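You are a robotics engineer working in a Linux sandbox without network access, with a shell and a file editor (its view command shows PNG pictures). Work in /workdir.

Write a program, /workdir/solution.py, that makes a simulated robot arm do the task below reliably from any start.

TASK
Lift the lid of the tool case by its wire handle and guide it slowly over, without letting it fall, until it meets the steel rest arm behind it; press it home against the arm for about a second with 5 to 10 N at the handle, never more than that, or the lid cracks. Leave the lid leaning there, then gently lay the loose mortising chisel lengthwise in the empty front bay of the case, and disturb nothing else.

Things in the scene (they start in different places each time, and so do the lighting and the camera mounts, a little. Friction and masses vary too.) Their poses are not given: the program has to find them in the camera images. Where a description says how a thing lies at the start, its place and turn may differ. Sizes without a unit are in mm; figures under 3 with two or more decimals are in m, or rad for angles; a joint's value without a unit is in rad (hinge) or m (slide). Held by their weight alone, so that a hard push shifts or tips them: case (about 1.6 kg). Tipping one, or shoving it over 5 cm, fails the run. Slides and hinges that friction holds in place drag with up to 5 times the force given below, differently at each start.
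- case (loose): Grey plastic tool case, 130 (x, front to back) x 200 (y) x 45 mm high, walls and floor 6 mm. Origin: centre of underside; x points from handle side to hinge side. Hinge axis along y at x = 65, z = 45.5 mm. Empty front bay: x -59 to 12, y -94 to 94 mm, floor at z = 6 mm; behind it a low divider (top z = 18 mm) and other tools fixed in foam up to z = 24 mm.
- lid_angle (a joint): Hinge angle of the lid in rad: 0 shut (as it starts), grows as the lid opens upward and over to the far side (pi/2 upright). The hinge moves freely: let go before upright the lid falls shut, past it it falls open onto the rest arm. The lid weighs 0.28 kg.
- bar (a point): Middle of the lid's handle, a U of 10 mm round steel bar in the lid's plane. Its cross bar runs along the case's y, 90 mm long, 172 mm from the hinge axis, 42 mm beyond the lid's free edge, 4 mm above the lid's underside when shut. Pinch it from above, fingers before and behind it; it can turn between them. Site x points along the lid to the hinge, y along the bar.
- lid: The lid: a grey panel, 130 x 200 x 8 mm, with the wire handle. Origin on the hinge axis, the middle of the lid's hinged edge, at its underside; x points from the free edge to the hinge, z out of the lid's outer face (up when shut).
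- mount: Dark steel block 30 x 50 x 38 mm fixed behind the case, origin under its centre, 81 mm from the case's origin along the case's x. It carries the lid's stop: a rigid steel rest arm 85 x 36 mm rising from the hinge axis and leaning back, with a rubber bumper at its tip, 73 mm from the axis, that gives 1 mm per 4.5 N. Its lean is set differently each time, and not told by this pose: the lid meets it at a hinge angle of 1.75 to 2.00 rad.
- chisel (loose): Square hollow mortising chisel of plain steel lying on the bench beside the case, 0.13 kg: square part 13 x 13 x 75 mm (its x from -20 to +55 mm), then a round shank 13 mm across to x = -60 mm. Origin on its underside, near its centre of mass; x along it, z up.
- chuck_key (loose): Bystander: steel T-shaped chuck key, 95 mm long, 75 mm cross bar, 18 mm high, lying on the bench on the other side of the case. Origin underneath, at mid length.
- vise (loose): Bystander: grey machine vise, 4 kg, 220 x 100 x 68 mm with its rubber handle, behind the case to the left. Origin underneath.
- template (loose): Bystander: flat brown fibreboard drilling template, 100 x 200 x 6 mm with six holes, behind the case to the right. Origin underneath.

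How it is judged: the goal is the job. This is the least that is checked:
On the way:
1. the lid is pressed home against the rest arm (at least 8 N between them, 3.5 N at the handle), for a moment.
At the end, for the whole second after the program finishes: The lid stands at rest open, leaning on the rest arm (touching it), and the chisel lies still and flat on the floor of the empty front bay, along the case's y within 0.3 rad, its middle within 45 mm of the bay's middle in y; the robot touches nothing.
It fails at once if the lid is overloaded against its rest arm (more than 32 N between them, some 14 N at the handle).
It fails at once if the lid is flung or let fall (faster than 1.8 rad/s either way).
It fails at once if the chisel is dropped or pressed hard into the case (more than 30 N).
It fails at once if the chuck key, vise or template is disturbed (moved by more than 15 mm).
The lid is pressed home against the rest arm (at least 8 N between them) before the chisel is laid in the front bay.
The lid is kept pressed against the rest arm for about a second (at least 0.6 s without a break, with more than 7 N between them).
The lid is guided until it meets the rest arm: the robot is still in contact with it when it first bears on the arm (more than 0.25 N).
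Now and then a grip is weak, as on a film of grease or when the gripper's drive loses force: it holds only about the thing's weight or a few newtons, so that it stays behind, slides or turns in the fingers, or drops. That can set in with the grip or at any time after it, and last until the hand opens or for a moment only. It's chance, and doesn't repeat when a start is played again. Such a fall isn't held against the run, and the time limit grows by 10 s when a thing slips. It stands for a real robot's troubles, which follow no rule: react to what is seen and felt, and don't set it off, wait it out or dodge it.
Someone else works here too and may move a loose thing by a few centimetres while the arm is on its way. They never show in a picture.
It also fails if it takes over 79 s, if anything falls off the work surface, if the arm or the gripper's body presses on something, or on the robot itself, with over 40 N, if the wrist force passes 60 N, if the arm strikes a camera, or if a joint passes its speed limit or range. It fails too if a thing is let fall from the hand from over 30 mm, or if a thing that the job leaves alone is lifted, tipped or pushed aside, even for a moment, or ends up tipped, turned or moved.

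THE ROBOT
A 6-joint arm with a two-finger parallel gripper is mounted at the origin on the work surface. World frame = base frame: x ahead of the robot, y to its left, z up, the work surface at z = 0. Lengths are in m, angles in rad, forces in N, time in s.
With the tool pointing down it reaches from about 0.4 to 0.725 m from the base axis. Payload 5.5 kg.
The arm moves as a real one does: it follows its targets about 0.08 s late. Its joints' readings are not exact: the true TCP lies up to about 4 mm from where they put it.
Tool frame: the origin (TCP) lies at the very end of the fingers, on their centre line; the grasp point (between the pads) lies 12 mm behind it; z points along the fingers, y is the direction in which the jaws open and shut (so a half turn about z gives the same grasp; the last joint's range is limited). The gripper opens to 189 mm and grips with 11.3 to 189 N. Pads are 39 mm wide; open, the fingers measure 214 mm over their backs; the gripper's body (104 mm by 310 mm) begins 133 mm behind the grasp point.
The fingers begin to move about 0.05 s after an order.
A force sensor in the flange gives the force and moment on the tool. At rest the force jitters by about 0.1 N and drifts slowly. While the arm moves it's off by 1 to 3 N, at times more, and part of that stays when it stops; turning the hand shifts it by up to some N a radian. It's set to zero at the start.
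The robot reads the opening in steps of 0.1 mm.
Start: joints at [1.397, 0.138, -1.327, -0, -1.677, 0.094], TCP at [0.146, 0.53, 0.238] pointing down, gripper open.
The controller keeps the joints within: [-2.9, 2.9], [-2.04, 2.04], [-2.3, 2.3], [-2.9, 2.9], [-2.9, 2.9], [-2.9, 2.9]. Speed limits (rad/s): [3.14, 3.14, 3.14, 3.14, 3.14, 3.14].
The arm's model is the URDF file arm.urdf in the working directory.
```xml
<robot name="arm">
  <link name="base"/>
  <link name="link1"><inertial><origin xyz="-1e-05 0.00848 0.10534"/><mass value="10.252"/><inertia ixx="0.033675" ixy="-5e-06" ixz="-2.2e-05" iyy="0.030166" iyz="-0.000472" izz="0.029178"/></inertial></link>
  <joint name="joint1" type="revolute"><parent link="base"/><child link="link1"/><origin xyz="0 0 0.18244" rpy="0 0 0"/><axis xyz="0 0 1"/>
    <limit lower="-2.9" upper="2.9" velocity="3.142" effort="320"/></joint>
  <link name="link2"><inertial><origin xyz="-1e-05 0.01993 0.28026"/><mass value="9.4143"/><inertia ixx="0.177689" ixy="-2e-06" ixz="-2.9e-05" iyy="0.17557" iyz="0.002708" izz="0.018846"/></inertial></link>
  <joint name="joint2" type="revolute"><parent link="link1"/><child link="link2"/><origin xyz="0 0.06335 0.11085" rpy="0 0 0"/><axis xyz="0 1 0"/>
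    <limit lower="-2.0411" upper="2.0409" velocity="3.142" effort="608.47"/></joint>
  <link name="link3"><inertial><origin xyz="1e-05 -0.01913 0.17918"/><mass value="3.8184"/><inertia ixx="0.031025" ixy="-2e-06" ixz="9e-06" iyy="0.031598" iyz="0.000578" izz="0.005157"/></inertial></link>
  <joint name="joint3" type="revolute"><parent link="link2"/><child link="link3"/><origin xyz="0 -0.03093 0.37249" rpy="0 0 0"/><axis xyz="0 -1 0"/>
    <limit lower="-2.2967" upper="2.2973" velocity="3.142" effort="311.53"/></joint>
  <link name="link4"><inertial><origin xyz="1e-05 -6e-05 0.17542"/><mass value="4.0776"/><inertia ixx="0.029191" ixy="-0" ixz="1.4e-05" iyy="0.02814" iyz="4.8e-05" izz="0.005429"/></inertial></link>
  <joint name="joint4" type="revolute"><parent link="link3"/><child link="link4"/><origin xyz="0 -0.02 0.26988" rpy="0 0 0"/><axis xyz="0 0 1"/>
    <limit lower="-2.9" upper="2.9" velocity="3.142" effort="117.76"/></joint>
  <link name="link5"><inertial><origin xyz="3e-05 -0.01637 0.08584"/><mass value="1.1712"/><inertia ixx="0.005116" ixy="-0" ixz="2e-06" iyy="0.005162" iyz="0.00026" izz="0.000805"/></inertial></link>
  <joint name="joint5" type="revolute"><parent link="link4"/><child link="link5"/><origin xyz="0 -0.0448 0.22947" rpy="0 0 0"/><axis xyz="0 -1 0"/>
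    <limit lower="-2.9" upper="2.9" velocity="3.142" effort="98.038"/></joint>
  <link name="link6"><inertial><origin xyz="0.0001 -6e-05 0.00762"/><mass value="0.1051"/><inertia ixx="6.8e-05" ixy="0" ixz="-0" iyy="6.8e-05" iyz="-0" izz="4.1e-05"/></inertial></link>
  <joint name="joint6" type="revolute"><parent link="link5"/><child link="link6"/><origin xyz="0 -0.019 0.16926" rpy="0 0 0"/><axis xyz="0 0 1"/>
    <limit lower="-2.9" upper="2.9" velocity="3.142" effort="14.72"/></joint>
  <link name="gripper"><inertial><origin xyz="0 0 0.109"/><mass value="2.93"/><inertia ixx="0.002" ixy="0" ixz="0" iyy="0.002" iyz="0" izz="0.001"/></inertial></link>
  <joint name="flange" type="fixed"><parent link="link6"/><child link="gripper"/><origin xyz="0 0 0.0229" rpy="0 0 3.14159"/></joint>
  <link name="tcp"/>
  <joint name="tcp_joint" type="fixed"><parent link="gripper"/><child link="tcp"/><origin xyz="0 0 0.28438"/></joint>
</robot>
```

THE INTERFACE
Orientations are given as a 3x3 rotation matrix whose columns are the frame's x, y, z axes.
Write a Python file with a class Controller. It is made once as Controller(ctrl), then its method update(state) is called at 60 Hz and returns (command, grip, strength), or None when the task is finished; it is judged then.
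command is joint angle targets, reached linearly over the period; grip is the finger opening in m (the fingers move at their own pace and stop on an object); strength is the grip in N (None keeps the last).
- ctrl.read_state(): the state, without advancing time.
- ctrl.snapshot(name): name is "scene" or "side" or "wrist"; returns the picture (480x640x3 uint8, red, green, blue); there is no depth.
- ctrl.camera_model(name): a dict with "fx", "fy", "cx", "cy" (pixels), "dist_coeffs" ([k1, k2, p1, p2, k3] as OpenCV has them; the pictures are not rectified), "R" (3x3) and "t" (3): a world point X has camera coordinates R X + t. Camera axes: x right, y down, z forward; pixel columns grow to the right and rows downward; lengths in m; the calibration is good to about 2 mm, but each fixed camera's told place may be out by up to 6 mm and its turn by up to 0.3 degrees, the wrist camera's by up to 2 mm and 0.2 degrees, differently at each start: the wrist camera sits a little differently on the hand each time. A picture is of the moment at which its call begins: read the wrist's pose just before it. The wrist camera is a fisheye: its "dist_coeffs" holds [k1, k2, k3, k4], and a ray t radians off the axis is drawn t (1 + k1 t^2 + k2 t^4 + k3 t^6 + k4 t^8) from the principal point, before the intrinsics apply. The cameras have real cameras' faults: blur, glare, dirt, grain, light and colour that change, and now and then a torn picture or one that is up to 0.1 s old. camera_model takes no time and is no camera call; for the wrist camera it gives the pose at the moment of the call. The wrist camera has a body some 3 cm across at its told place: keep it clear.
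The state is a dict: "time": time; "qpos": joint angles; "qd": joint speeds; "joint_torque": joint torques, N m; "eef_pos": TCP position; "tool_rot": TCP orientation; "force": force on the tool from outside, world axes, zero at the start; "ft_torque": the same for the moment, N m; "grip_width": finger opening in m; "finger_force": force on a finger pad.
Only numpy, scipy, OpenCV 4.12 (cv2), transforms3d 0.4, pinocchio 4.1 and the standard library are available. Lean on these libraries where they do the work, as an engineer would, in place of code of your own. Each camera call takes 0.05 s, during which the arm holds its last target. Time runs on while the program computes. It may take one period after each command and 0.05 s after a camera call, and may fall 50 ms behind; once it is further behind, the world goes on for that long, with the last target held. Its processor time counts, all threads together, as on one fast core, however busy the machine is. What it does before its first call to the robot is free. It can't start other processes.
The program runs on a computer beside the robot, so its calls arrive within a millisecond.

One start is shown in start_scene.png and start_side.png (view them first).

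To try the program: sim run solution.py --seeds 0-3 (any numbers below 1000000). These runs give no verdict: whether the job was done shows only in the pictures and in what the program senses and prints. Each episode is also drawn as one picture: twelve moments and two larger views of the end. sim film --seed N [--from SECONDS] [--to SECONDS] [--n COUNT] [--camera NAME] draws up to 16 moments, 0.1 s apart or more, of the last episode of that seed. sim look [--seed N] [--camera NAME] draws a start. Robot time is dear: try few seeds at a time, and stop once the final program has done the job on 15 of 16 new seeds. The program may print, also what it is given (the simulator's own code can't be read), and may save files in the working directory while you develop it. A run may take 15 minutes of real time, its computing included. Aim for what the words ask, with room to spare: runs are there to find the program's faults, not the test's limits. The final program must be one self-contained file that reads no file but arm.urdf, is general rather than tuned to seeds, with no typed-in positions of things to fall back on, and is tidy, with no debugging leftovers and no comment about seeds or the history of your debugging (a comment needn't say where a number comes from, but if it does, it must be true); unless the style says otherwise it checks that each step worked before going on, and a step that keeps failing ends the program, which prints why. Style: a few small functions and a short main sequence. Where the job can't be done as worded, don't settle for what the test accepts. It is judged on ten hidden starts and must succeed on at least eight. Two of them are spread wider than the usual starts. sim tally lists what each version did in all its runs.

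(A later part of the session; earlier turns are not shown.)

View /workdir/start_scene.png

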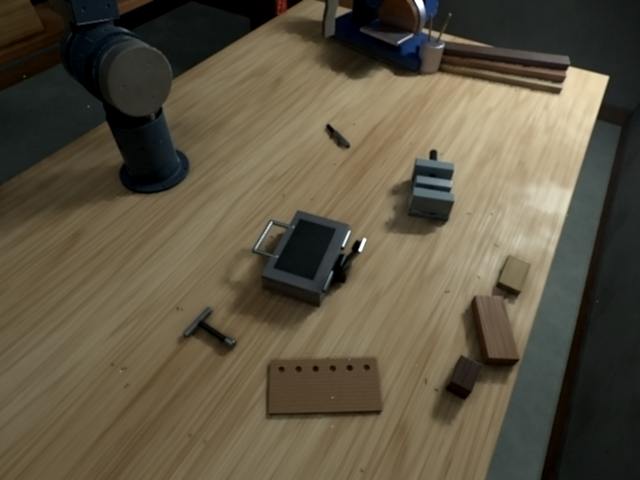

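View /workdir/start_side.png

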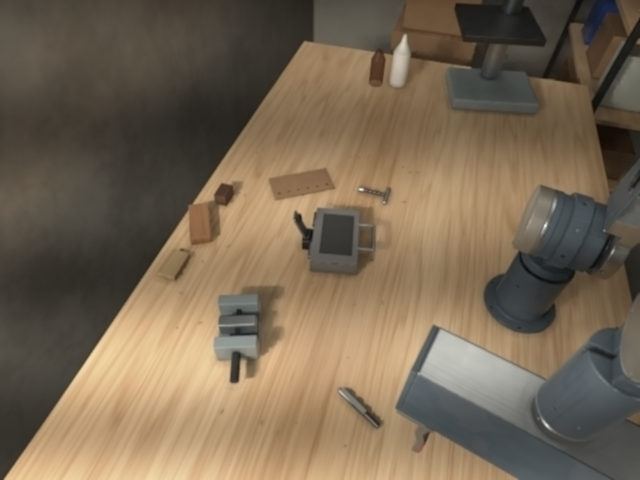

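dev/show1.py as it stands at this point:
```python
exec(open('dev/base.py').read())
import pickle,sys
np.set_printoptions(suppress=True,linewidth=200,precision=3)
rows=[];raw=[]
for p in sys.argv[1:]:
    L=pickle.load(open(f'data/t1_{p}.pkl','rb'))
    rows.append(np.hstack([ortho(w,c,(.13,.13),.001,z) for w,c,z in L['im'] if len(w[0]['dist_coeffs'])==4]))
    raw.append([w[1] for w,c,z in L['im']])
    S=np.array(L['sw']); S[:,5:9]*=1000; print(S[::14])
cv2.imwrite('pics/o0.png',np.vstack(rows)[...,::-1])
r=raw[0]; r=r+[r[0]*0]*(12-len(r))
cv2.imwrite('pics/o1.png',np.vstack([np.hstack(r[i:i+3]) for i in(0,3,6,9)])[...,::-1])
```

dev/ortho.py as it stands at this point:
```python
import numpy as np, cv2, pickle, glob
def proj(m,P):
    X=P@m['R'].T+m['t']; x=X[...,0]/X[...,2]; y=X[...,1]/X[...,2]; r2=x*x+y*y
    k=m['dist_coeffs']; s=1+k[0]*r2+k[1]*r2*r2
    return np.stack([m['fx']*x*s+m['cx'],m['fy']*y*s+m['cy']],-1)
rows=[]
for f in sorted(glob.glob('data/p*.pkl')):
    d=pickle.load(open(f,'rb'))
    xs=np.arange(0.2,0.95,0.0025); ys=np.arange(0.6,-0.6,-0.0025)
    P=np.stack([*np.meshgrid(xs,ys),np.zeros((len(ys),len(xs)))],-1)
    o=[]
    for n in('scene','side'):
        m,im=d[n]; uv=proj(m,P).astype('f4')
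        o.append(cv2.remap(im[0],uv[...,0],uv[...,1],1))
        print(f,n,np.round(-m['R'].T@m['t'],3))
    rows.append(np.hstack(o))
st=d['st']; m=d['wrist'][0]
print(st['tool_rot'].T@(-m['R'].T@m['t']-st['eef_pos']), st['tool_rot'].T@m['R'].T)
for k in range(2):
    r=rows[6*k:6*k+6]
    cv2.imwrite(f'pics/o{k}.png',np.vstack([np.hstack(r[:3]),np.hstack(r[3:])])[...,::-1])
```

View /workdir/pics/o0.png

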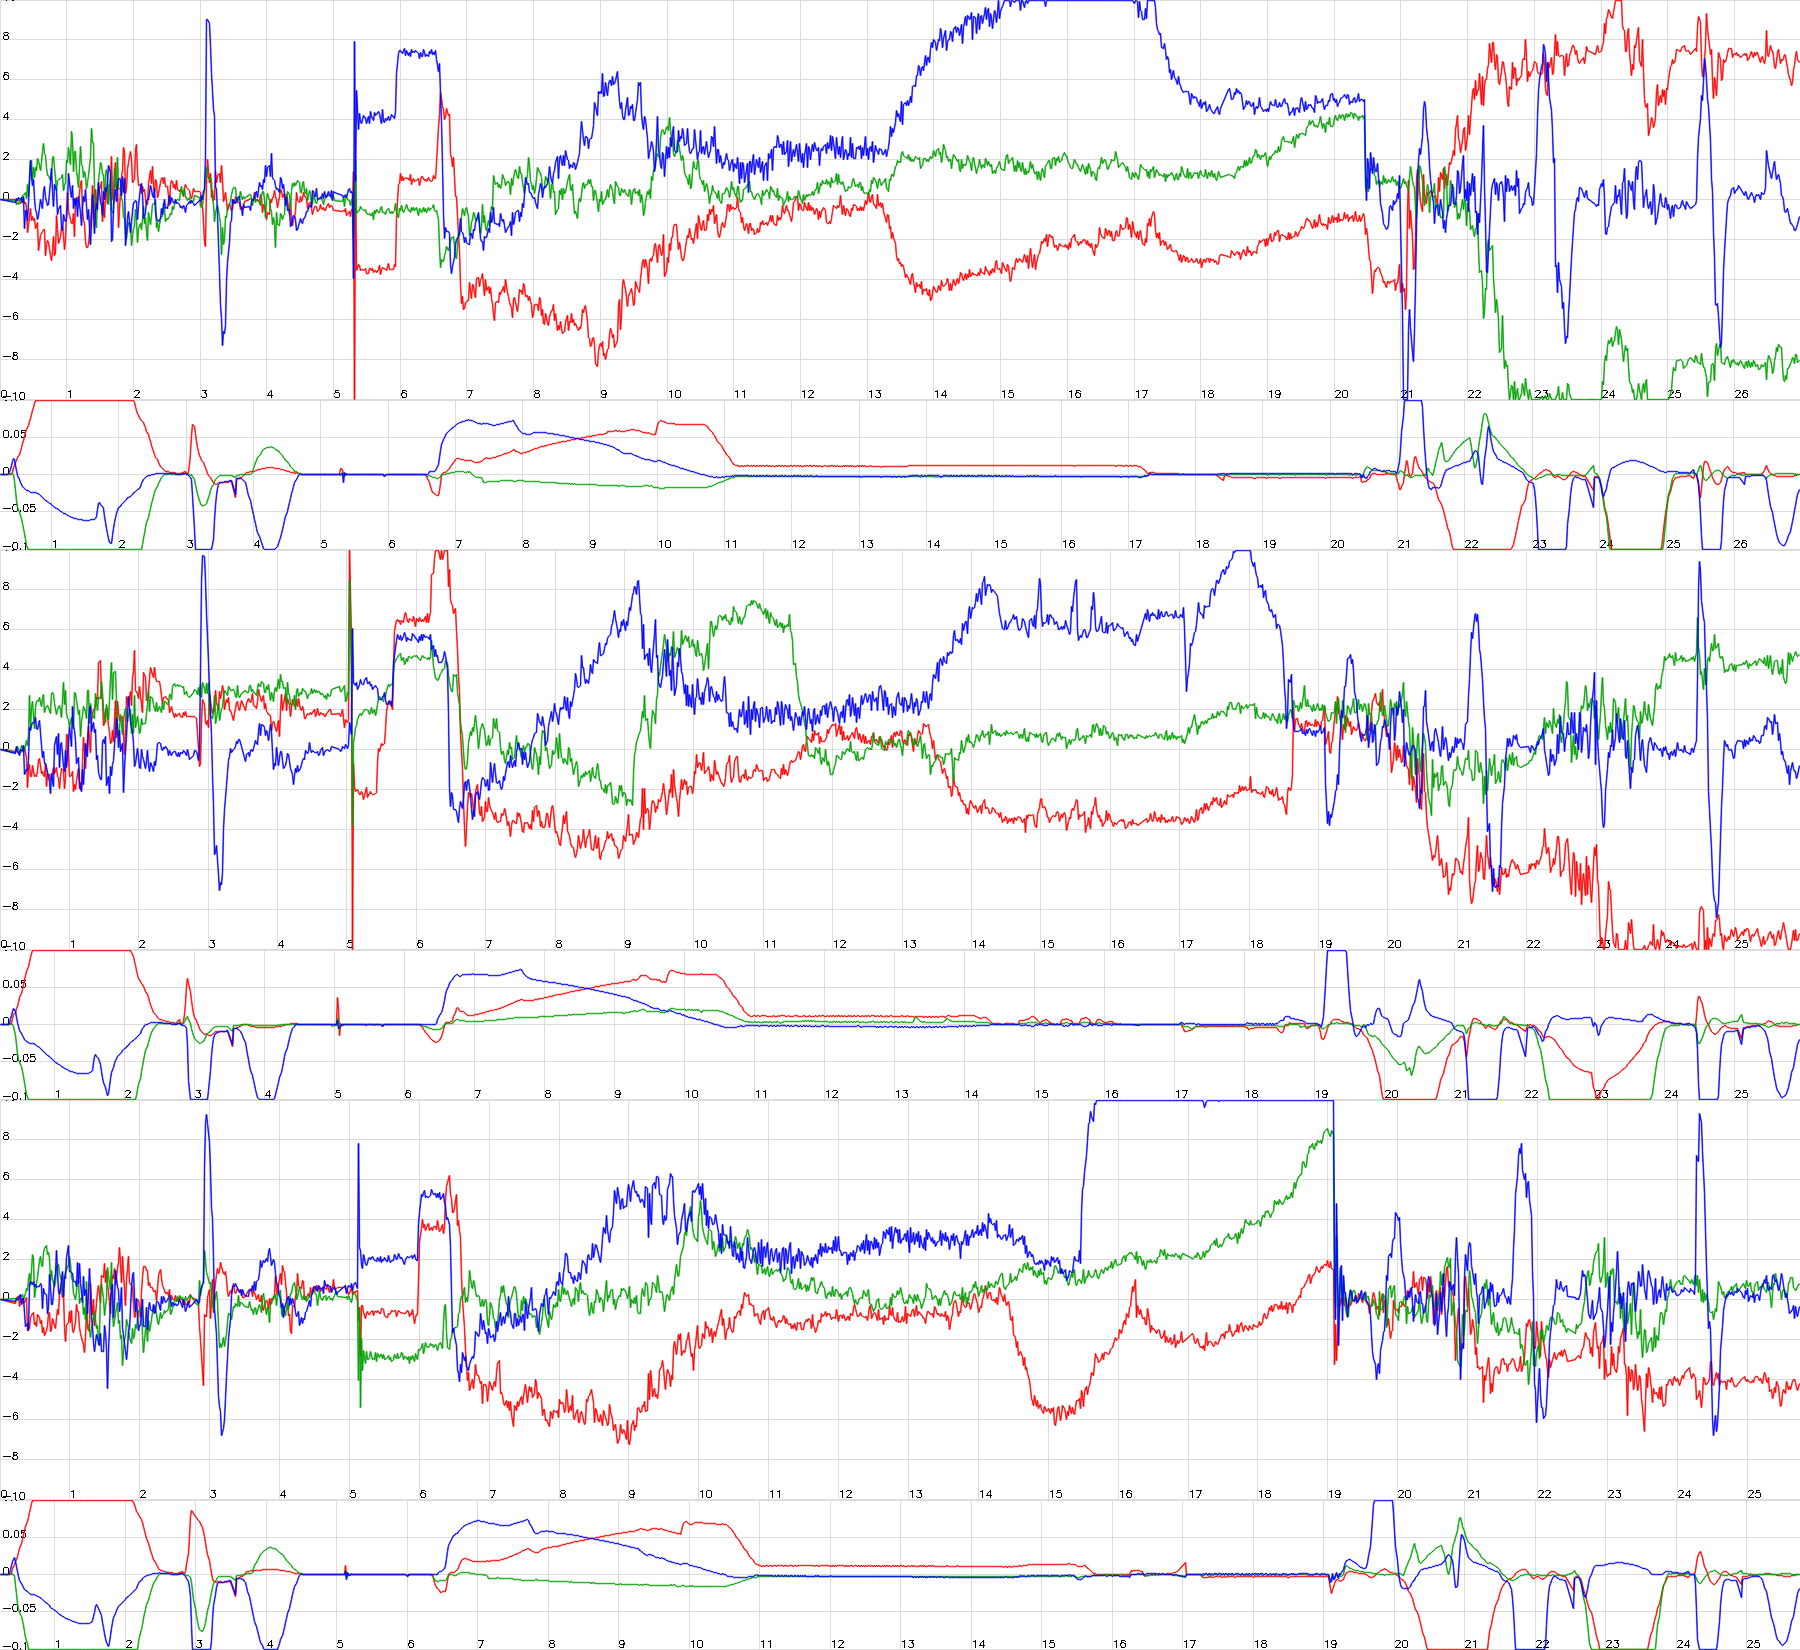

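```bash
cd /workdir; python3 - <<'E'
exec(open('dev/plot.py').read())
import pickle
o=[]
for p in (5189,5190,5193):
    S=np.array(pickle.load(open(f'data/t1_{p}.pkl','rb'))['st'])
    o.append(plot(S[4:,0],(S[4:,4:7]-S[:-4,7:10]).T*1000,-5,5,H=300))
cv2.imwrite('pics/o0.png',np.vstack(o))
E
sim tally
```

View /workdir/pics/o0.png

```text
version 1, dev/probe.py: 12 runs, on seeds 0-11; peak wrist force 0 N, highest fall 0 mm, largest shift of a thing to be left alone 0 mm
version 2, dev/t1.py: 3 runs, on seeds 0-2; peak wrist force 93 N, highest fall 0 mm, largest shift of a thing to be left alone 0 mm
version 3, dev/t1.py: 4 runs, on seeds 0-2; peak wrist force 75 N, highest fall 0 mm, largest shift of a thing to be left alone 0 mm
The program as it stands hasn't run.
```

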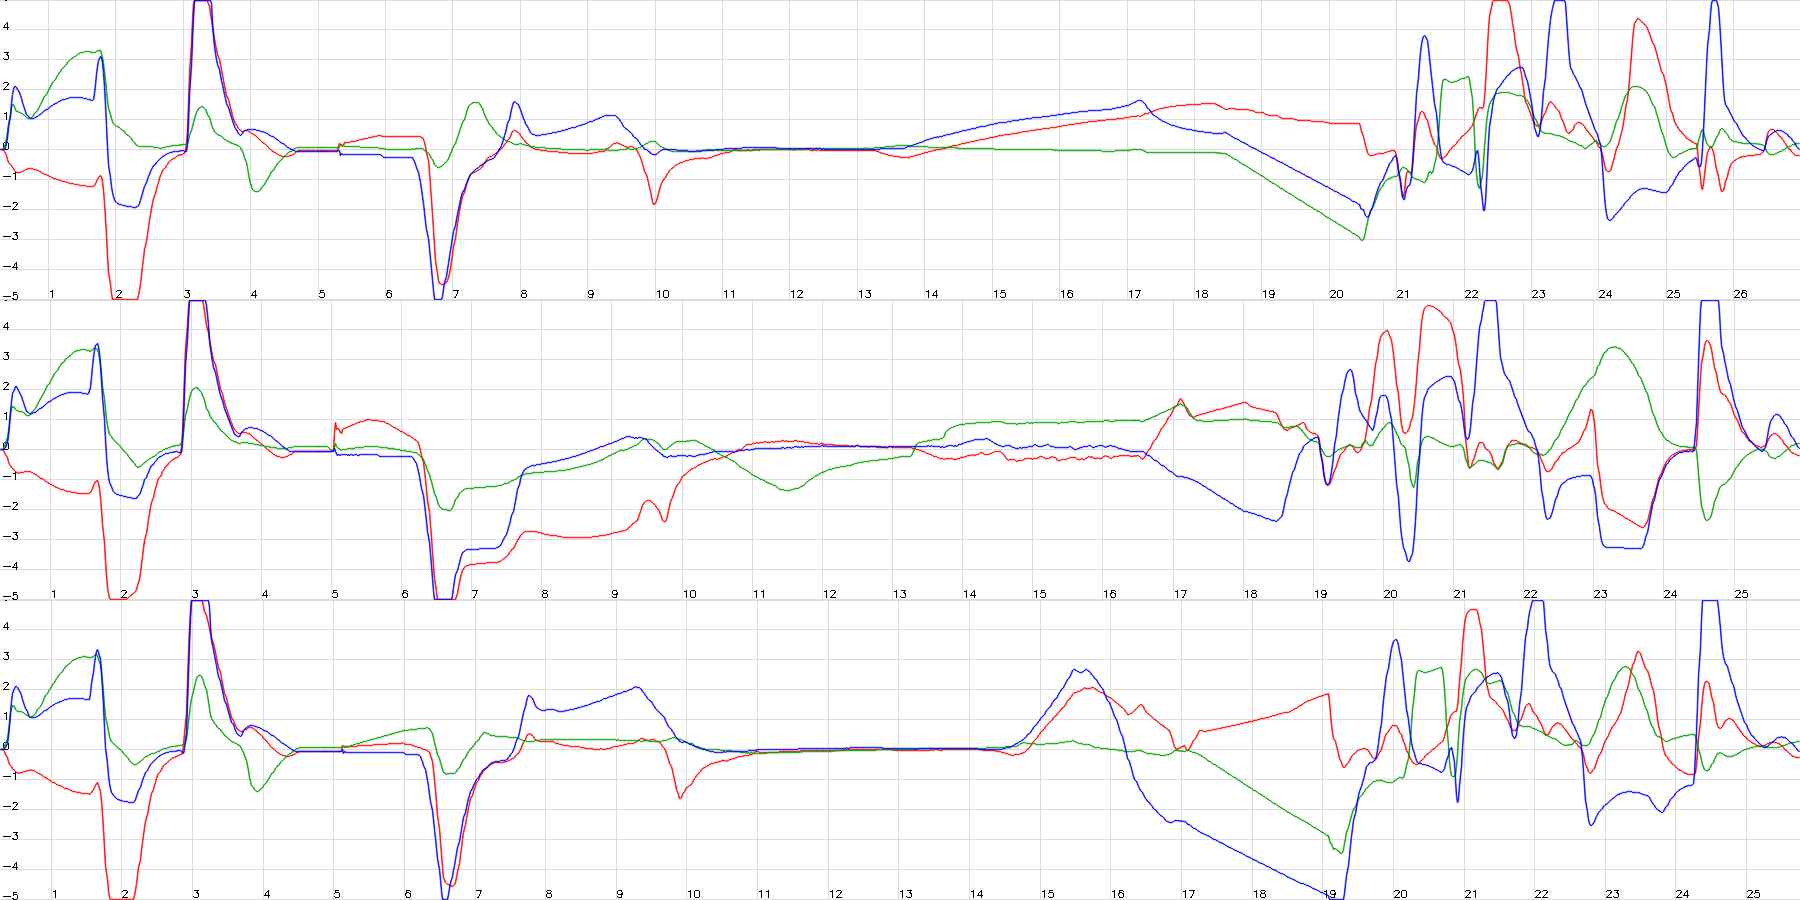

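```bash
cd /workdir; cat > dev/t2.py <<'E'
exec(open('dev/base.py').read())
import pickle,os
class Controller:
    def __init__(s,ctrl):
        s.q0=ctrl.read_state()['qpos']; s.L=[]; s.k=0
    def update(s,st):
        t=s.k/60; s.k+=1
        f=lambda t,T:(1-np.cos(2*np.pi*np.clip(t/T,0,1)))/2
        q=s.q0+np.array([-1,1,1,1,1,1])*(.012*f(t,3)+.06*f(t-3,2)+.06*f(t-5,2)+.004*f(t-8,2))
        s.L.append([st['time'],*q,*st['qpos'],*st['joint_torque']])
        if t>10.5: np.save('data/t2.npy',s.L); return None
        return q,.18,20
E
sim run dev/t2.py --seeds 3; python3 - <<'E'
exec(open('dev/plot.py').read())
S=np.load('data/t2.npy'); t=S[:,0]; c=S[:,1:7]; q=S[:,7:13]; tau=S[:,13:]
cd=np.array([np.interp(t-.08,t,c[:,i]) for i in range(6)]).T
cv2.imwrite('pics/o0.png',np.vstack([plot(t,(c-c[0]).T*1000,-10,70,H=200),plot(t,(q-cd).T*1000,-10,10,H=600),plot(t,(tau-tau[0]).T,-25,25,H=400)]))
E
```

View /workdir/pics/o0.png

```text
seed 3: ran (11.82 s)
  peaks (forces smoothed over 0.04 s; joint_speed as a share of its limit): {'wrist_N': 1.97, 'joint_speed': 0.04}
seed 3 drawn, picture: /workdir/pics/film_20_3.png
1 run
```

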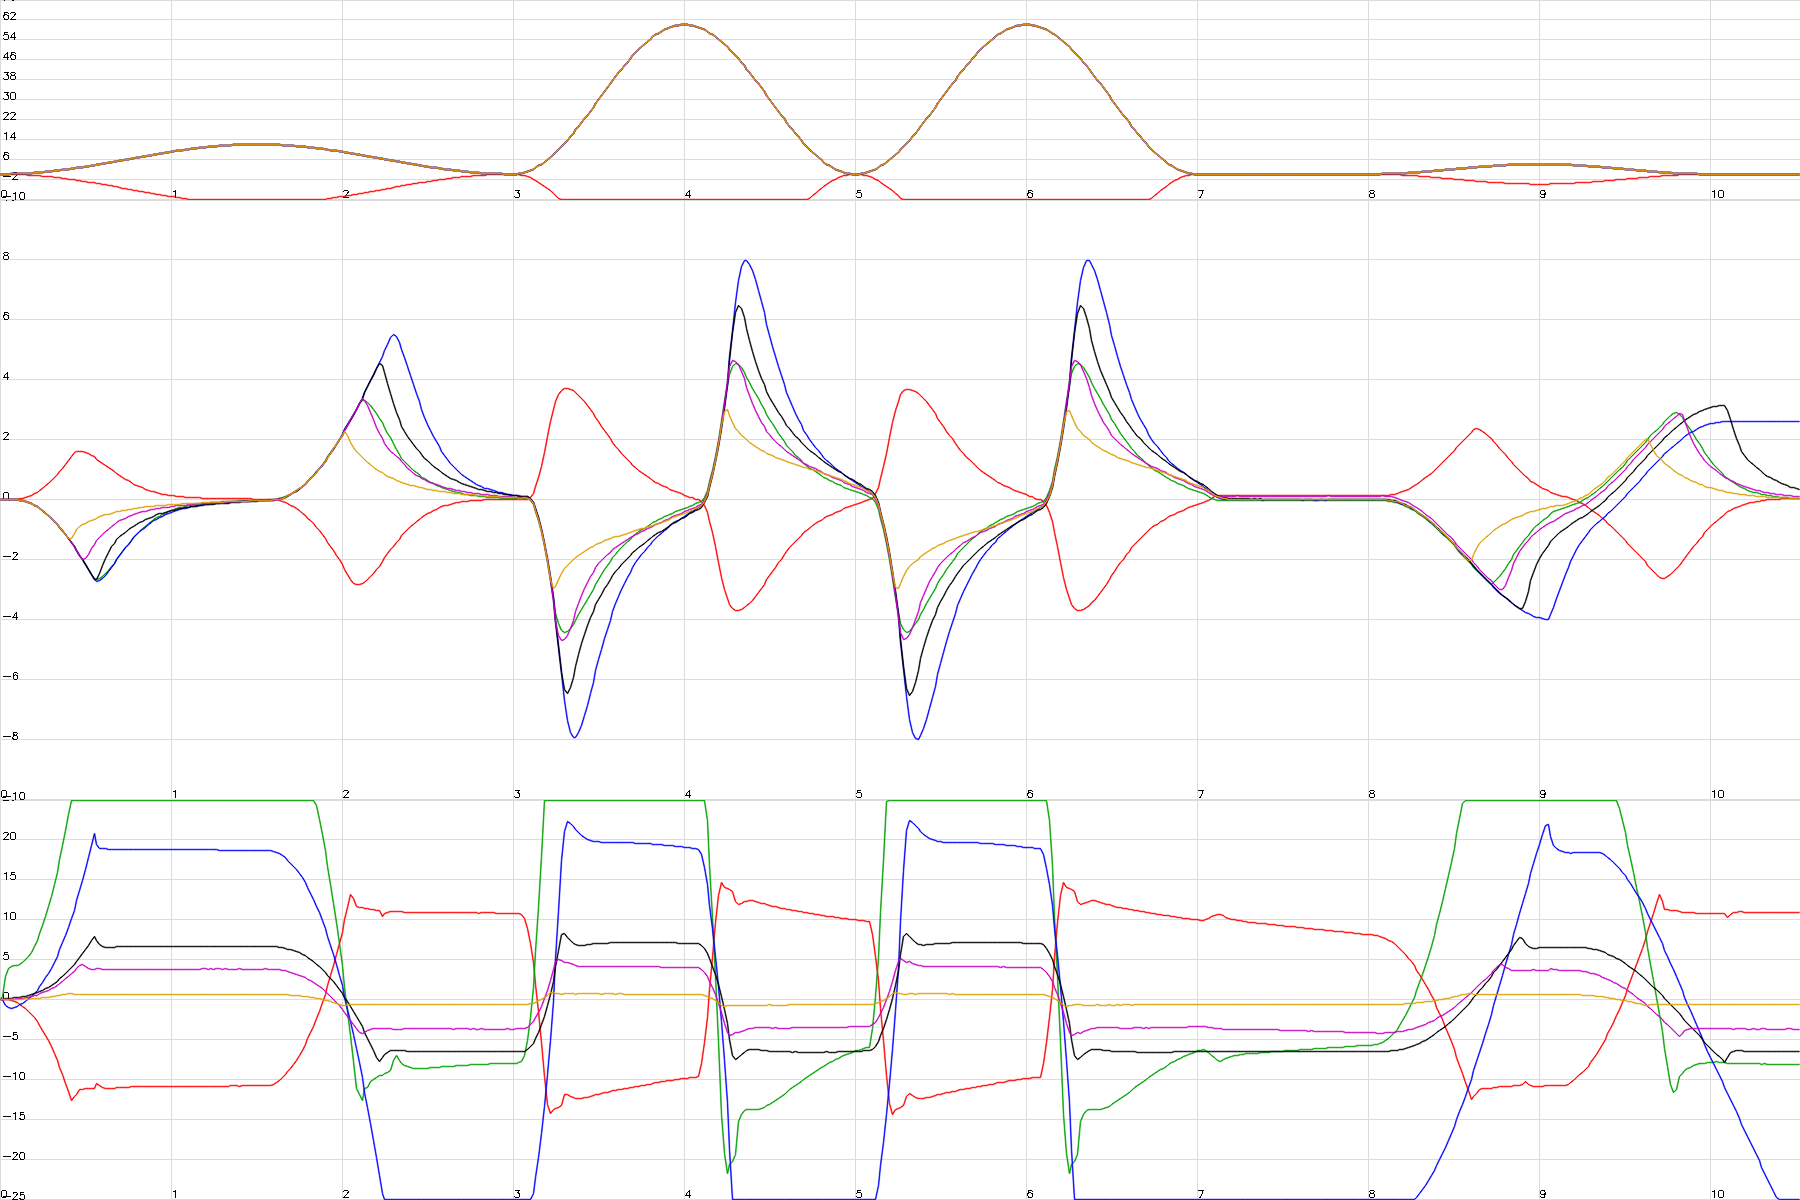

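```bash
cd /workdir; cat > solution.py <<'E'
"""Open the tool case, press its lid home, and lay the chisel in the front bay.

A place on the bench is (x, y, yaw). A hand pose is (x, y, z, yaw, lean, roll): yaw is the heading
of the tool's x axis, lean a turn about that axis. The steps are generators that yield once a period.
"""
import cv2
import numpy as np
import pinocchio as pin
from scipy.spatial.transform import Rotation

cv2.setNumThreads(1)

DT = 1 / 60
FLIP = np.diag([1.0, -1.0, -1.0])
TRIES = 4

LID_TOP, RIM_TOP, FLOOR = 0.0535, 0.045, 0.006
BAR_X, BAR_Z, BAR_RADIUS = -0.107, 0.0495, 0.172
BAR_DEPTH = 0.019       # how far the fingertips reach past the bar
BAY_X = -0.0235
CHISEL_LENGTH, CHISEL_WIDTH = 0.115, 0.013
CARRY_Z = 0.09

# The rest arm is part of the case, and 5 N square to the lid rocks the whole case backwards.
# Bearing towards the hinge holds it down; the two together stay under 10 N.
PRESS, HOLD_DOWN = 5.6, 6.5

# Edges (x0, y0, x1, y1) in mm in the case's frame: the shut lid and its dark panel; the open rim.
LID_EDGES = [(x, -y, x, y) for x, y in ((-65, 100), (65, 100), (-44, 75), (44, 75))] \
    + [(-x, y, x, y) for x, y in ((65, -100), (65, 100), (44, -75), (44, 75))]
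RIM_EDGES = [(-65, -100, -65, 100), (-65, -100, 65, -100), (-65, 100, 65, 100),
             (-59, -94, -59, 94), (-59, -94, 59, -94), (-59, 94, 59, 94)]


class Failure(Exception):
    """A step that keeps failing; it ends the program."""


# ---------------------------------------------------------------- geometry

def axes(yaw):
    return Rotation.from_euler("z", yaw).as_matrix()


def to_world(place, point):
    return np.asarray(point) @ axes(place[2]).T + [place[0], place[1], 0]


def to_local(place, point):
    return (np.asarray(point) - [place[0], place[1], 0]) @ axes(place[2])


def hand_at(place, x, y, z, turn=0.0):
    """The pose of a hand that points down at (x, y, z) of a place's frame."""
    return np.array([*to_world(place, [x, y, z]), place[2] + turn, 0, 0])


def half_turn(angle):
    """The angle, give or take half turns, that is nearest to zero."""
    return (angle + np.pi / 2) % np.pi - np.pi / 2


def same_place(a, b):
    return np.hypot(*(a[:2] - b[:2])) < 0.005 and abs(half_turn(a[2] - b[2])) < 0.07


# ---------------------------------------------------------------- vision

def project(camera, points):
    local = points @ camera["R"].T + camera["t"]
    k = camera["dist_coeffs"]
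    radius = np.hypot(local[..., 0], local[..., 1]) + 1e-9
    if len(k) == 4:
        ray, terms = np.arctan2(radius, local[..., 2]), [*k[::-1], 1]
    else:
        ray, terms = radius / local[..., 2], [k[4], k[1], k[0], 1]
    scale = ray * np.polyval(terms, ray ** 2) / radius
    pixels = local[..., :2] * scale[..., None] * [camera["fx"], camera["fy"]]
    return (pixels + [camera["cx"], camera["cy"]]).astype(np.float32)


class Patch:
    """A level square of the scene about a place, sampled every `step` metres."""

    def __init__(self, place, half, step, z):
        self.place, self.step, self.middle = place, step, round(half / step)
        self.x, self.y = np.meshgrid(*[np.arange(-self.middle, self.middle + 1) * step] * 2)
        self.points = to_world(place, np.dstack([self.x, self.y, np.full_like(self.x, z)]))

    def picture(self, view):
        camera, image = view
        return cv2.remap(image, project(camera, self.points), None, cv2.INTER_LINEAR,
                         borderMode=cv2.BORDER_REPLICATE)

    def within(self, distance):
        return np.hypot(self.x, self.y) <= distance

    def best(self, maps, score, turns, allowed):
        """The allowed place, and its score, at which a shape fits the maps best."""
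        found = []
        for turn in turns:
            warp = cv2.getRotationMatrix2D((self.middle, self.middle), np.degrees(turn), 1)
            fit = np.mean([score(cv2.warpAffine(m, warp, self.x.shape, borderMode=cv2.BORDER_REPLICATE),
                                 self.step) for m in maps], axis=0)
            fit = cv2.warpAffine(fit, warp, self.x.shape, flags=cv2.INTER_LINEAR | cv2.WARP_INVERSE_MAP)
            _, top, _, (col, row) = cv2.minMaxLoc(fit, allowed.astype(np.uint8))
            found.append((top, *self.points[row, col, :2], self.place[2] + turn))
        return np.array(max(found)[1:]), max(found)[0]


def log_colour(image):
    return np.log(image.astype(np.float32) + 8)


def box_mean(image, step, x, y, length, width):
    """At each pixel, the image's mean over a box whose centre lies (x, y) from that pixel."""
    mean = cv2.blur(image, (int(length / step) | 1, int(width / step) | 1))
    shift = np.array([[1, 0, -x / step], [0, 1, -y / step]])
    return cv2.warpAffine(mean, shift, image.shape[1::-1])


def edge_score(edges):
    """A score for the contrast across a set of edges."""
    def score(image, step):
        contrast = []
        for dx, dy in ((1, 0), (0, 1)):
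            slope = cv2.Sobel(image, -1, dx, dy, scale=1 / 8)
            slope = cv2.blur(slope, (int(dy * 0.025 / step) | 1, int(dx * 0.025 / step) | 1))
            slope = np.sqrt(cv2.transform(slope * slope, np.ones((1, 3))))
            contrast.append(slope / (slope + 0.08))
        return np.mean([box_mean(contrast[int(y0 == y1)], step, (x0 + x1) / 2, (y0 + y1) / 2, x1 - x0, y1 - y0)
                        for x0, y0, x1, y1 in np.array(edges) / 1000], axis=0)
    return score


def panel_score(image, step):
    """The correlation with the lid's dark panel in its grey frame."""
    x, y = np.meshgrid(*[np.arange(-round(h / step), round(h / step) + 1) * step for h in (0.058, 0.092)])
    model = np.clip(np.maximum(abs(x) - 0.044, abs(y) - 0.075) / step, -0.5, 0.5).astype(np.float32)
    fit = cv2.matchTemplate(image.mean(axis=2), model, cv2.TM_CCOEFF_NORMED)
    return np.pad(fit, [(n // 2, n // 2) for n in model.shape])


def rod_score(image, step):
    """High for a chisel-sized rod with clear flanks and ends, and no cross bar as on the chuck key."""
    rod = box_mean(image, step, 0, 0, CHISEL_LENGTH, CHISEL_WIDTH)
    flanks = sum(box_mean(image, step, 0, y, CHISEL_LENGTH, 0.012) for y in (-0.014, 0.014)) / 2
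    ends = sum(box_mean(image, step, x, 0, 0.012, CHISEL_WIDTH) for x in (-0.065, 0.065)) / 2
    cross = np.minimum(*[box_mean(image, step, 0, y, 0.009, 0.016) for y in (-0.026, 0.026)])
    cross = cv2.dilate(cross, np.ones((1, int(0.13 / step) | 1)))
    return rod - 0.6 * flanks - 0.3 * ends - 0.6 * cross


def oddness(image, background):
    """How much each pixel differs from the background, by hue more than by brightness."""
    ratio = log_colour(image) - log_colour(background)
    return np.tanh(abs(ratio.mean(axis=2)) + 3 * abs(ratio[..., 2] - ratio[..., 0]))


def not_bench(patch, view):
    image = patch.picture(view)
    return oddness(image, cv2.medianBlur(image, int(0.06 / patch.step) | 1))


def search_case(views):
    """The shut case's place, from the fixed cameras."""
    patch = Patch((0.55, 0, 0), 0.5, 0.005, LID_TOP)
    case, score = patch.best([log_colour(patch.picture(v)) for v in views], panel_score,
                             np.arange(-1.2, 1.21, 0.08), patch.within(0.38))
    if score < 0.45:
        raise Failure("the shut case is not to be seen")
    return case


def fit_case(view, guess, edges, z):
    """The case's place near a guess, from the wrist camera."""
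    for span, step, turn in ((0.06, 0.002, 0.04), (0.005, 0.001, 0.008)):
        patch = Patch(guess, 0.125 + span, step, z)
        guess, score = patch.best([log_colour(patch.picture(view))], edge_score(edges),
                                  np.arange(-6, 7) * turn, patch.within(span))
    return guess, score


def search_chisel(views, case, ruled_out):
    """The likeliest place of the chisel on the bench within reach, from the fixed cameras."""
    patch = Patch((0.45, 0, 0), 0.66, 0.003, CHISEL_WIDTH / 2)
    reach, local = np.linalg.norm(patch.points, axis=2), to_local(case, patch.points)
    allowed = (reach > 0.33) & (reach < 0.75) & (local[..., 0] < 0.12)
    allowed &= (abs(local[..., 1]) > 0.11) | (local[..., 0] < -0.075)
    for place in ruled_out:
        allowed &= np.linalg.norm(to_local(place, patch.points), axis=2) > 0.05
    both = np.sqrt(not_bench(patch, views[0]) * not_bench(patch, views[1]))
    return patch.best([both], rod_score, np.arange(24) * np.pi / 24, allowed)[0]


def fit_chisel(view, guess, z):
    """The place near a guess of the chisel, lying at height z, from the wrist camera."""
    for span, step, turn in ((0.07, 0.002, np.pi / 24), (0.005, 0.001, 0.01)):
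        patch = Patch(guess, 0.09 + span, step, z + CHISEL_WIDTH / 2)
        guess, score = patch.best([not_bench(patch, view)], rod_score,
                                  np.arange(-12, 12) * turn, patch.within(span))
    return guess, score


# ---------------------------------------------------------------- arm

class Arm:
    """The commanded hand pose and grip, and the motions that change them."""

    def __init__(self, ctrl):
        self.model = pin.buildModelFromUrdf("arm.urdf")
        self.data, self.tcp = self.model.createData(), self.model.getFrameId("tcp")
        self.ctrl, self.state = ctrl, ctrl.read_state()
        self.joints, self.grip, self.strength = self.state["qpos"], self.state["grip_width"], 15.0
        angles = Rotation.from_matrix(self.state["tool_rot"] @ FLIP).as_euler("ZXY")
        self.pose = np.array([*self.state["eef_pos"], *angles])
        self.home = self.pose
        self.force = np.zeros(3)

    def sense(self, state):
        self.state = state
        self.force = self.force + 0.4 * (state["force"] - self.force)

    def look(self, name):
        return self.ctrl.camera_model(name), self.ctrl.snapshot(name)

    def step(self, pose):
        """Command a pose, close to the last one, for one period."""
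        self.pose = np.array(pose)
        goal = pin.SE3(Rotation.from_euler("ZXY", self.pose[3:]).as_matrix() @ FLIP, self.pose[:3])
        joints = self.joints
        for _ in range(3):
            jacobian = pin.computeFrameJacobian(self.model, self.data, joints, self.tcp)
            pin.framesForwardKinematics(self.model, self.data, joints)
            error = pin.log6(self.data.oMf[self.tcp].actInv(goal)).vector
            joints = joints + np.linalg.lstsq(jacobian, error, rcond=None)[0]
        if abs(joints - self.joints).max() > 2.8 * DT or (abs(joints) > self.model.upperPositionLimit).any():
            raise Failure(f"the pose {self.pose.round(2)} is out of the arm's reach")
        self.joints = joints
        yield

    def wait(self, seconds):
        for _ in range(round(seconds / DT)):
            yield

    def move(self, goal, speed=0.25, settle=0.0):
        start, way = self.pose, goal - self.pose
        length = np.linalg.norm(way[:3])
        count = int(max(length / speed, 2.2 * length ** 0.5, abs(way[3:]).max() / 0.9, 0.3) / DT)
        for t in np.arange(1, count + 1) / count:
            yield from self.step(start + way * t ** 3 * (10 - 15 * t + 6 * t * t))
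        yield from self.wait(settle)

    def rise_to(self, z):
        yield from self.move(np.array([*self.pose[:2], z, *self.pose[3:]]), speed=0.12)

    def lower_to(self, z, slow_below=-1.0):
        """Go straight down, at a creep below a height. Returns the height of a touch, or None."""
        free, speed = self.force[2], 0.0
        while self.pose[2] > z:
            if self.force[2] - free > 3.5 + 60 * speed:
                touch = self.state["eef_pos"][2]
                yield from self.step([*self.pose[:2], touch, *self.pose[3:]])
                return touch
            room = max(self.pose[2] - max(z, slow_below), 0)
            speed = min(speed + 0.2 * DT, 0.04, 0.008 + 4 * room)
            yield from self.step(self.pose - [0, 0, speed * DT, 0, 0, 0])
        return None

    def fingers(self, opening, speed=0.04):
        """Move the fingers gently."""
        start = self.state["grip_width"]
        for self.grip in np.linspace(start, opening, int(abs(opening - start) / speed / DT) + 2):
            yield

    def grasp(self, width, strength):
        """Close on a thing. Returns whether something of that width is held."""
        self.strength = strength
        yield from self.fingers(width - 0.006)
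        self.grip = max(width - 0.02, 0)
        yield from self.wait(0.25)
        return self.holds(width)

    def holds(self, width):
        return abs(self.state["grip_width"] - width) < 0.005


# ---------------------------------------------------------------- lid

class Swing:
    """Carries the pinched bar along its arc, and gives way where the true arc differs."""

    def __init__(self, arm, case):
        self.arm, self.axes, self.yaw = arm, axes(case[2]), arm.pose[3]
        self.angle = self.rate = 0.0
        self.hinge = arm.pose[:3] - self.from_hinge()
        self.zero = arm.force
        # The hand leans outwards, as far as it must to reach the end of the arc.
        self.lean = np.clip((np.hypot(*case[:2]) + 0.15 - 0.69) / 0.4, 0, 0.4)

    def directions(self):
        """Away from the hinge, the way the lid opens, and along the bar."""
        c, s = np.cos(self.angle), np.sin(self.angle)
        return np.array([[-c, 0, s], [s, 0, c], [0, 1, 0]]) @ self.axes.T

    def from_hinge(self):
        return np.array([BAR_RADIUS, 0.004, 0]) @ self.directions()

    def load(self):
        """The hand's force on the bar: towards the hinge, the way the lid opens, and along the bar."""
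        return self.directions() @ (self.arm.force - self.zero) * [1, -1, 1]

    def step(self, rate, inward=0.0):
        """One period at a rate of opening, while bearing towards the hinge with a force."""
        excess = self.load() * [1, 0, 1] - [inward, 0, 0]
        excess -= np.clip(excess, [-0.3, 0, -1.5], [0.3, 0, 1.5])
        self.hinge = self.hinge + 0.0008 * DT * np.clip(excess, -5, 12) @ self.directions()
        self.rate += np.clip(rate - self.rate, -0.8 * DT, 0.4 * DT)
        self.angle += self.rate * DT
        lean = self.lean * (1 - np.cos(np.pi * min(self.angle / 1.55, 1))) / 2
        yield from self.arm.step([*(self.hinge + self.from_hinge()), self.yaw, -lean, 0])


def close_in_on_bar(arm, case):
    """Bring the open fingers just over the bar, following the case if it has been moved."""
    arm.grip = 0.036
    for _ in range(TRIES):
        yield from arm.move(hand_at(case, BAR_X, -0.07, 0.13, np.pi / 2), settle=0.3)
        case, score = fit_case(arm.look("wrist"), case, LID_EDGES, LID_TOP)
        yield from arm.move(hand_at(case, BAR_X, 0, 0.075, np.pi / 2), settle=0.3)
        check, score2 = fit_case(arm.look("wrist"), case, LID_EDGES, LID_TOP)
        print("case", case.round(4), score, check.round(4), score2)
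        if same_place(case, check):
            return case
        case = check
    raise Failure("the pictures do not agree on the case's place")


def pinch_bar(arm):
    if (yield from arm.lower_to(BAR_Z - BAR_DEPTH - 0.005)) is not None:
        return False
    # Ending on the way up takes up the joints' friction, which would otherwise drag the case.
    yield from arm.rise_to(BAR_Z - BAR_DEPTH)
    yield from arm.wait(0.4)
    return True


def raise_lid(swing):
    """Swing the lid to upright. Returns whether the bar is still held."""
    while swing.angle < 1.5 and swing.arm.holds(0.01):
        yield from swing.step(0.38, HOLD_DOWN * np.clip((swing.angle - 1.2) / 0.3, 0, 1))
    return swing.arm.holds(0.01)


def press_lid(swing):
    """Creep on to the rest arm and press. Returns whether the force was reached and kept."""
    history, met, held, height = [], None, 0.0, swing.hinge[2]
    while held < 1.2:
        inward, forward, _ = swing.load()
        if met is None:
            history.append(forward)
            free = np.median(history[-90:-30] or history)
        push = forward - free
        if met is None and push > 2 and swing.angle > 1.68:
            met = swing.angle
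        if not swing.arm.holds(0.01) or height - swing.hinge[2] > 0.01 or swing.angle > (met or 2.02) + 0.07:
            return False
        if held or push > PRESS - 0.2:
            held += DT
        yield from swing.step(np.clip(0.02 * (PRESS - push), 0, 0.075), HOLD_DOWN)
    print(f"lid met the rest arm at {met:.2f} rad, pressed with {push:.1f} N", inward, free, swing.angle-met)
    return push > 5


def open_lid(arm, case):
    for _ in range(TRIES):
        case = yield from close_in_on_bar(arm, case)
        if (yield from pinch_bar(arm)):
            swing = Swing(arm, case)
            if (yield from arm.grasp(0.01, 15)) and (yield from raise_lid(swing)):
                break
        print("the bar was missed or slipped; trying again")
        arm.grip = 0.036
        yield from arm.wait(0.3)
        yield from arm.rise_to(max(arm.pose[2] + 0.04, 0.13))
    else:
        raise Failure("the lid's handle could not be held")
    ok = yield from press_lid(swing)
    print('press', ok)
    yield from arm.fingers(0.055)
    yield from arm.rise_to(arm.pose[2] + 0.07)
    return case


# ---------------------------------------------------------------- chisel

def hand_over(chisel, z):
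    """The pose for taking the chisel by its ends; this way round the hand clears the open lid."""
    bearing = np.arctan2(chisel[1], chisel[0])
    return np.array([*chisel[:2], z, bearing + half_turn(chisel[2] + np.pi / 2 - bearing), 0, 0])


def view_case(arm, case):
    yield from arm.move(hand_at(case, -0.14, 0, CARRY_Z), settle=0.3)
    case, score = fit_case(arm.look("wrist"), case, RIM_EDGES, RIM_TOP)
    print("rim", case.round(4), score)
    arm.look("scene"), arm.look("side")
    return case


def pick_chisel(arm, chisel):
    arm.grip = 0.145
    for z in (CARRY_Z, 0.03):
        yield from arm.move(hand_over(chisel, z), settle=0.3)
        chisel, score = fit_chisel(arm.look("wrist"), chisel, 0)
        print("chisel", chisel.round(4), score)
    yield from arm.move(hand_over(chisel, 0.03))
    touch = yield from arm.lower_to(-0.008, slow_below=0.006)
    yield from arm.rise_to(touch + 0.002)
    ok = yield from arm.grasp(CHISEL_LENGTH, 25)
    print(touch, arm.state["eef_pos"][2], ok, arm.state["grip_width"])
    yield from arm.rise_to(CARRY_Z)
    return touch


def lay_chisel(arm, case, bench):
    yield from arm.move(hand_at(case, BAY_X, 0, 0.07), settle=0.2)
    touch = yield from arm.lower_to(bench - 0.003, slow_below=bench + FLOOR + 0.007)
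    print("floor", touch, arm.state["grip_width"])
    yield from arm.fingers(CHISEL_LENGTH + 0.014)
    yield from arm.rise_to(CARRY_Z)


def main(arm):
    views = [arm.look("scene"), arm.look("side")]
    case = search_case(views)
    chisel = search_chisel(views, case, [])
    print(case, chisel)
    case = yield from open_lid(arm, case)
    arm.grip = 0.145
    case = yield from view_case(arm, case)
    bench = yield from pick_chisel(arm, chisel)
    case = yield from view_case(arm, case)
    yield from lay_chisel(arm, case, bench)
    arm.grip = 0.145
    case = yield from view_case(arm, case)


class Controller:
    def __init__(self, ctrl):
        self.arm = Arm(ctrl)
        self.job = main(self.arm)

    def update(self, state):
        self.arm.sense(state)
        try:
            next(self.job)
        except StopIteration:
            return None
        except Failure as failure:
            print(f"giving up: {failure}")
            return None
        return self.arm.joints, self.arm.grip, self.arm.strength
E
cat > dev/tail.py <<'E'

# ---- logging wrapper (development only)
import pickle, os, builtins, time as _time
_L={'im':[],'st':[],'sw':[],'calls':[]}; _A=[None]
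def print(*a): builtins.print(f"[{_A[0].state['time']:.1f}]",*a)
_look=Arm.look
def look(s,n):
    v=_look(s,n); _L['im'].append((n,s.state['time'],s.pose,v)); return v
Arm.look=look
def _wrap(name):
    f=globals()[name]
    def g(*a):
        r=f(*a); _L['calls'].append((name,_A[0].state['time'],a,r)); return r
    globals()[name]=g
for _n in ('fit_case','fit_chisel','search_case','search_chisel','chisel_in_case'):
    if _n in globals(): _wrap(_n)
_ss=Swing.step
def ss(s,*a,**k):
    _L['sw'].append([s.arm.state['time'],s.angle,*s.load(),*(s.hinge@s.axes),s.arm.state['grip_width']]); return _ss(s,*a,**k)
Swing.step=ss
_C=Controller
class Controller(_C):
    def update(s,st):
        _A[0]=s.arm
        _L['st'].append([st['time'],*st['force'],*st['eef_pos'],*s.arm.pose,st['grip_width'],st['finger_force']])
        r=_C.update(s,st)
        if r is None or st['time']>77 and not _L.get('d'):
            _L['d']=1; f=f'data/r{os.getpid()}.pkl'; pickle.dump(_L,open(f,'wb')); print(f)
        return r
E
cat > dev/go.sh <<'E'
cat solution.py dev/tail.py > dev/logged.py; sim run dev/logged.py --seeds $1
E
python3 - <<'E'
from solution import *
import pickle,glob,time
for f in sorted(glob.glob('data/p*.pkl')):
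    d=pickle.load(open(f,'rb')); v=[(d[n][0],d[n][1][0]) for n in('scene','side')]; t=time.process_time()
    c=search_case(v); print(f,c.round(3),search_chisel(v,c,[]).round(3),time.process_time()-t)
for p in (5189,5190,5193):
    L=pickle.load(open(f'data/t1_{p}.pkl','rb'))['im']; c=L[0][1]
    for i in (0,1,2): t=time.process_time(); print(p,i,fit_case(L[i][0],c+[.02,.01,.05],LID_EDGES,LID_TOP),time.process_time()-t)
    print('rim',fit_case(L[6][0],c,RIM_EDGES,RIM_TOP),fit_case(L[6][0],c,LID_EDGES,LID_TOP))
    for i in (8,9,10): t=time.process_time(); print(p,i,fit_chisel(L[i][0],L[i][1],0),time.process_time()-t)
E
```

```text
data/p0_1164.pkl [ 0.585  0.065 -0.24 ] [ 0.444 -0.222  0.131] 0.6551910649999999
data/p10_3599.pkl [ 0.615 -0.11  -0.24 ] [ 0.405 -0.222  2.487] 0.6862152039999998
data/p11_3603.pkl [ 0.63 -0.07 -0.24] [0.372 0.39  2.094] 0.649232472
data/p1_1163.pkl [ 0.58  -0.065  0.08 ] [0.408 0.258 1.702] 0.6788121339999997
data/p2_1162.pkl [0.58 0.12 0.24] [ 0.474 -0.381  0.785] 0.6494340829999996
data/p3_1161.pkl [ 0.565 -0.005 -0.32 ] [ 0.375 -0.213  1.571] 0.6410852289999998
data/p4_2349.pkl [ 0.625 -0.105 -0.24 ] [ 0.486 -0.171  1.963] 0.6199667920000005
data/p5_2375.pkl [ 0.565  0.02  -0.16 ] [0.363 0.372 2.094] 0.6444236649999997
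data/p6_2383.pkl [ 0.54   0.005 -0.08 ] [0.405 0.39  0.916] 0.6194440330000006
data/p7_2386.pkl [ 0.555  0.045 -0.16 ] [ 0.477 -0.198  1.309] 0.6473083400000004
data/p8_3495.pkl [0.53  0.075 0.24 ] [0.468 0.252 0.654] 0.6264154029999993
data/p9_3547.pkl [0.56 0.05 0.16] [0.519 0.339 0.   ] 0.6705864130000005
5189 0 (array([ 0.57325254, -0.01183273, -0.294     ]), 0.6226655840873718) 0.19164473100000023
5189 1 (array([ 0.5735576, -0.0108804, -0.294    ]), 0.5714731812477112) 0.17822611700000124
5189 2 (array([ 0.59246046,  0.05248111, -0.254     ]), 0.38949841260910034) 0.1838686850000002
rim (array([ 0.60567221, -0.01424139, -0.272     ]), 0.7062304019927979) (array([ 0.60634453, -0.0227589 , -0.272     ]), 0.5866038799285889)
5189 8 (array([ 0.381     , -0.233     ,  1.55079633]), 0.4341723322868347) 0.1588089359999998
5189 9 (array([ 0.381     , -0.219     ,  1.55079633]), 0.38728219270706177) 0.1521528459999999
5189 10 (array([ 0.38673895, -0.21498289,  1.43989663]), 0.24268838763237) 0.15312839999999994
5190 0 (array([0.58043257, 0.11659395, 0.264     ]), 0.6511518359184265) 0.18015833199999953
5190 1 (array([0.58015621, 0.11755501, 0.264     ]), 0.5586835145950317) 0.18018018899999966
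5190 2 (array([0.56851175, 0.1622404 , 0.264     ]), 0.47642943263053894) 0.18410749599999932
rim (array([0.57623505, 0.12036571, 0.278     ]), 0.6843265295028687) (array([0.52988155, 0.11899117, 0.03      ]), 0.4023442566394806)
5190 8 (array([ 0.48872792, -0.37110051,  0.89629786]), 0.1336435079574585) 0.1506297099999987
5190 9 (array([ 0.48811916, -0.37472229,  0.90629786]), 0.11274418234825134) 0.1553394449999992
5190 10 (array([ 0.4243812 , -0.34493755,  0.75539816]), 0.5383220314979553) 0.15152436499999844
5193 0 (array([ 0.6012492 ,  0.04694403, -0.256     ]), 0.6765359044075012) 0.18330429300000084
5193 1 (array([ 0.60140883,  0.04793282, -0.248     ]), 0.6456957459449768) 0.18718460799999903
5193 2 (array([ 0.6012492 ,  0.04694403, -0.248     ]), 0.46523401141166687) 0.15850155699999924
rim (array([ 0.60336301,  0.04966047, -0.25      ]), 0.7660362124443054) (array([ 0.60453792,  0.04213588, -0.25      ]), 0.6014822721481323)
5193 8 (array([ 0.43641009, -0.23171071,  0.20179939]), 0.3701286315917969) 0.11679319599999971
5193 9 (array([ 0.43776313, -0.2323923 ,  0.13089969]), 0.3301480710506439) 0.10907673100000004
5193 10 (array([ 0.44513447, -0.24061707,  0.39269908]), 0.2952708303928375) 0.11373068800000041
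```

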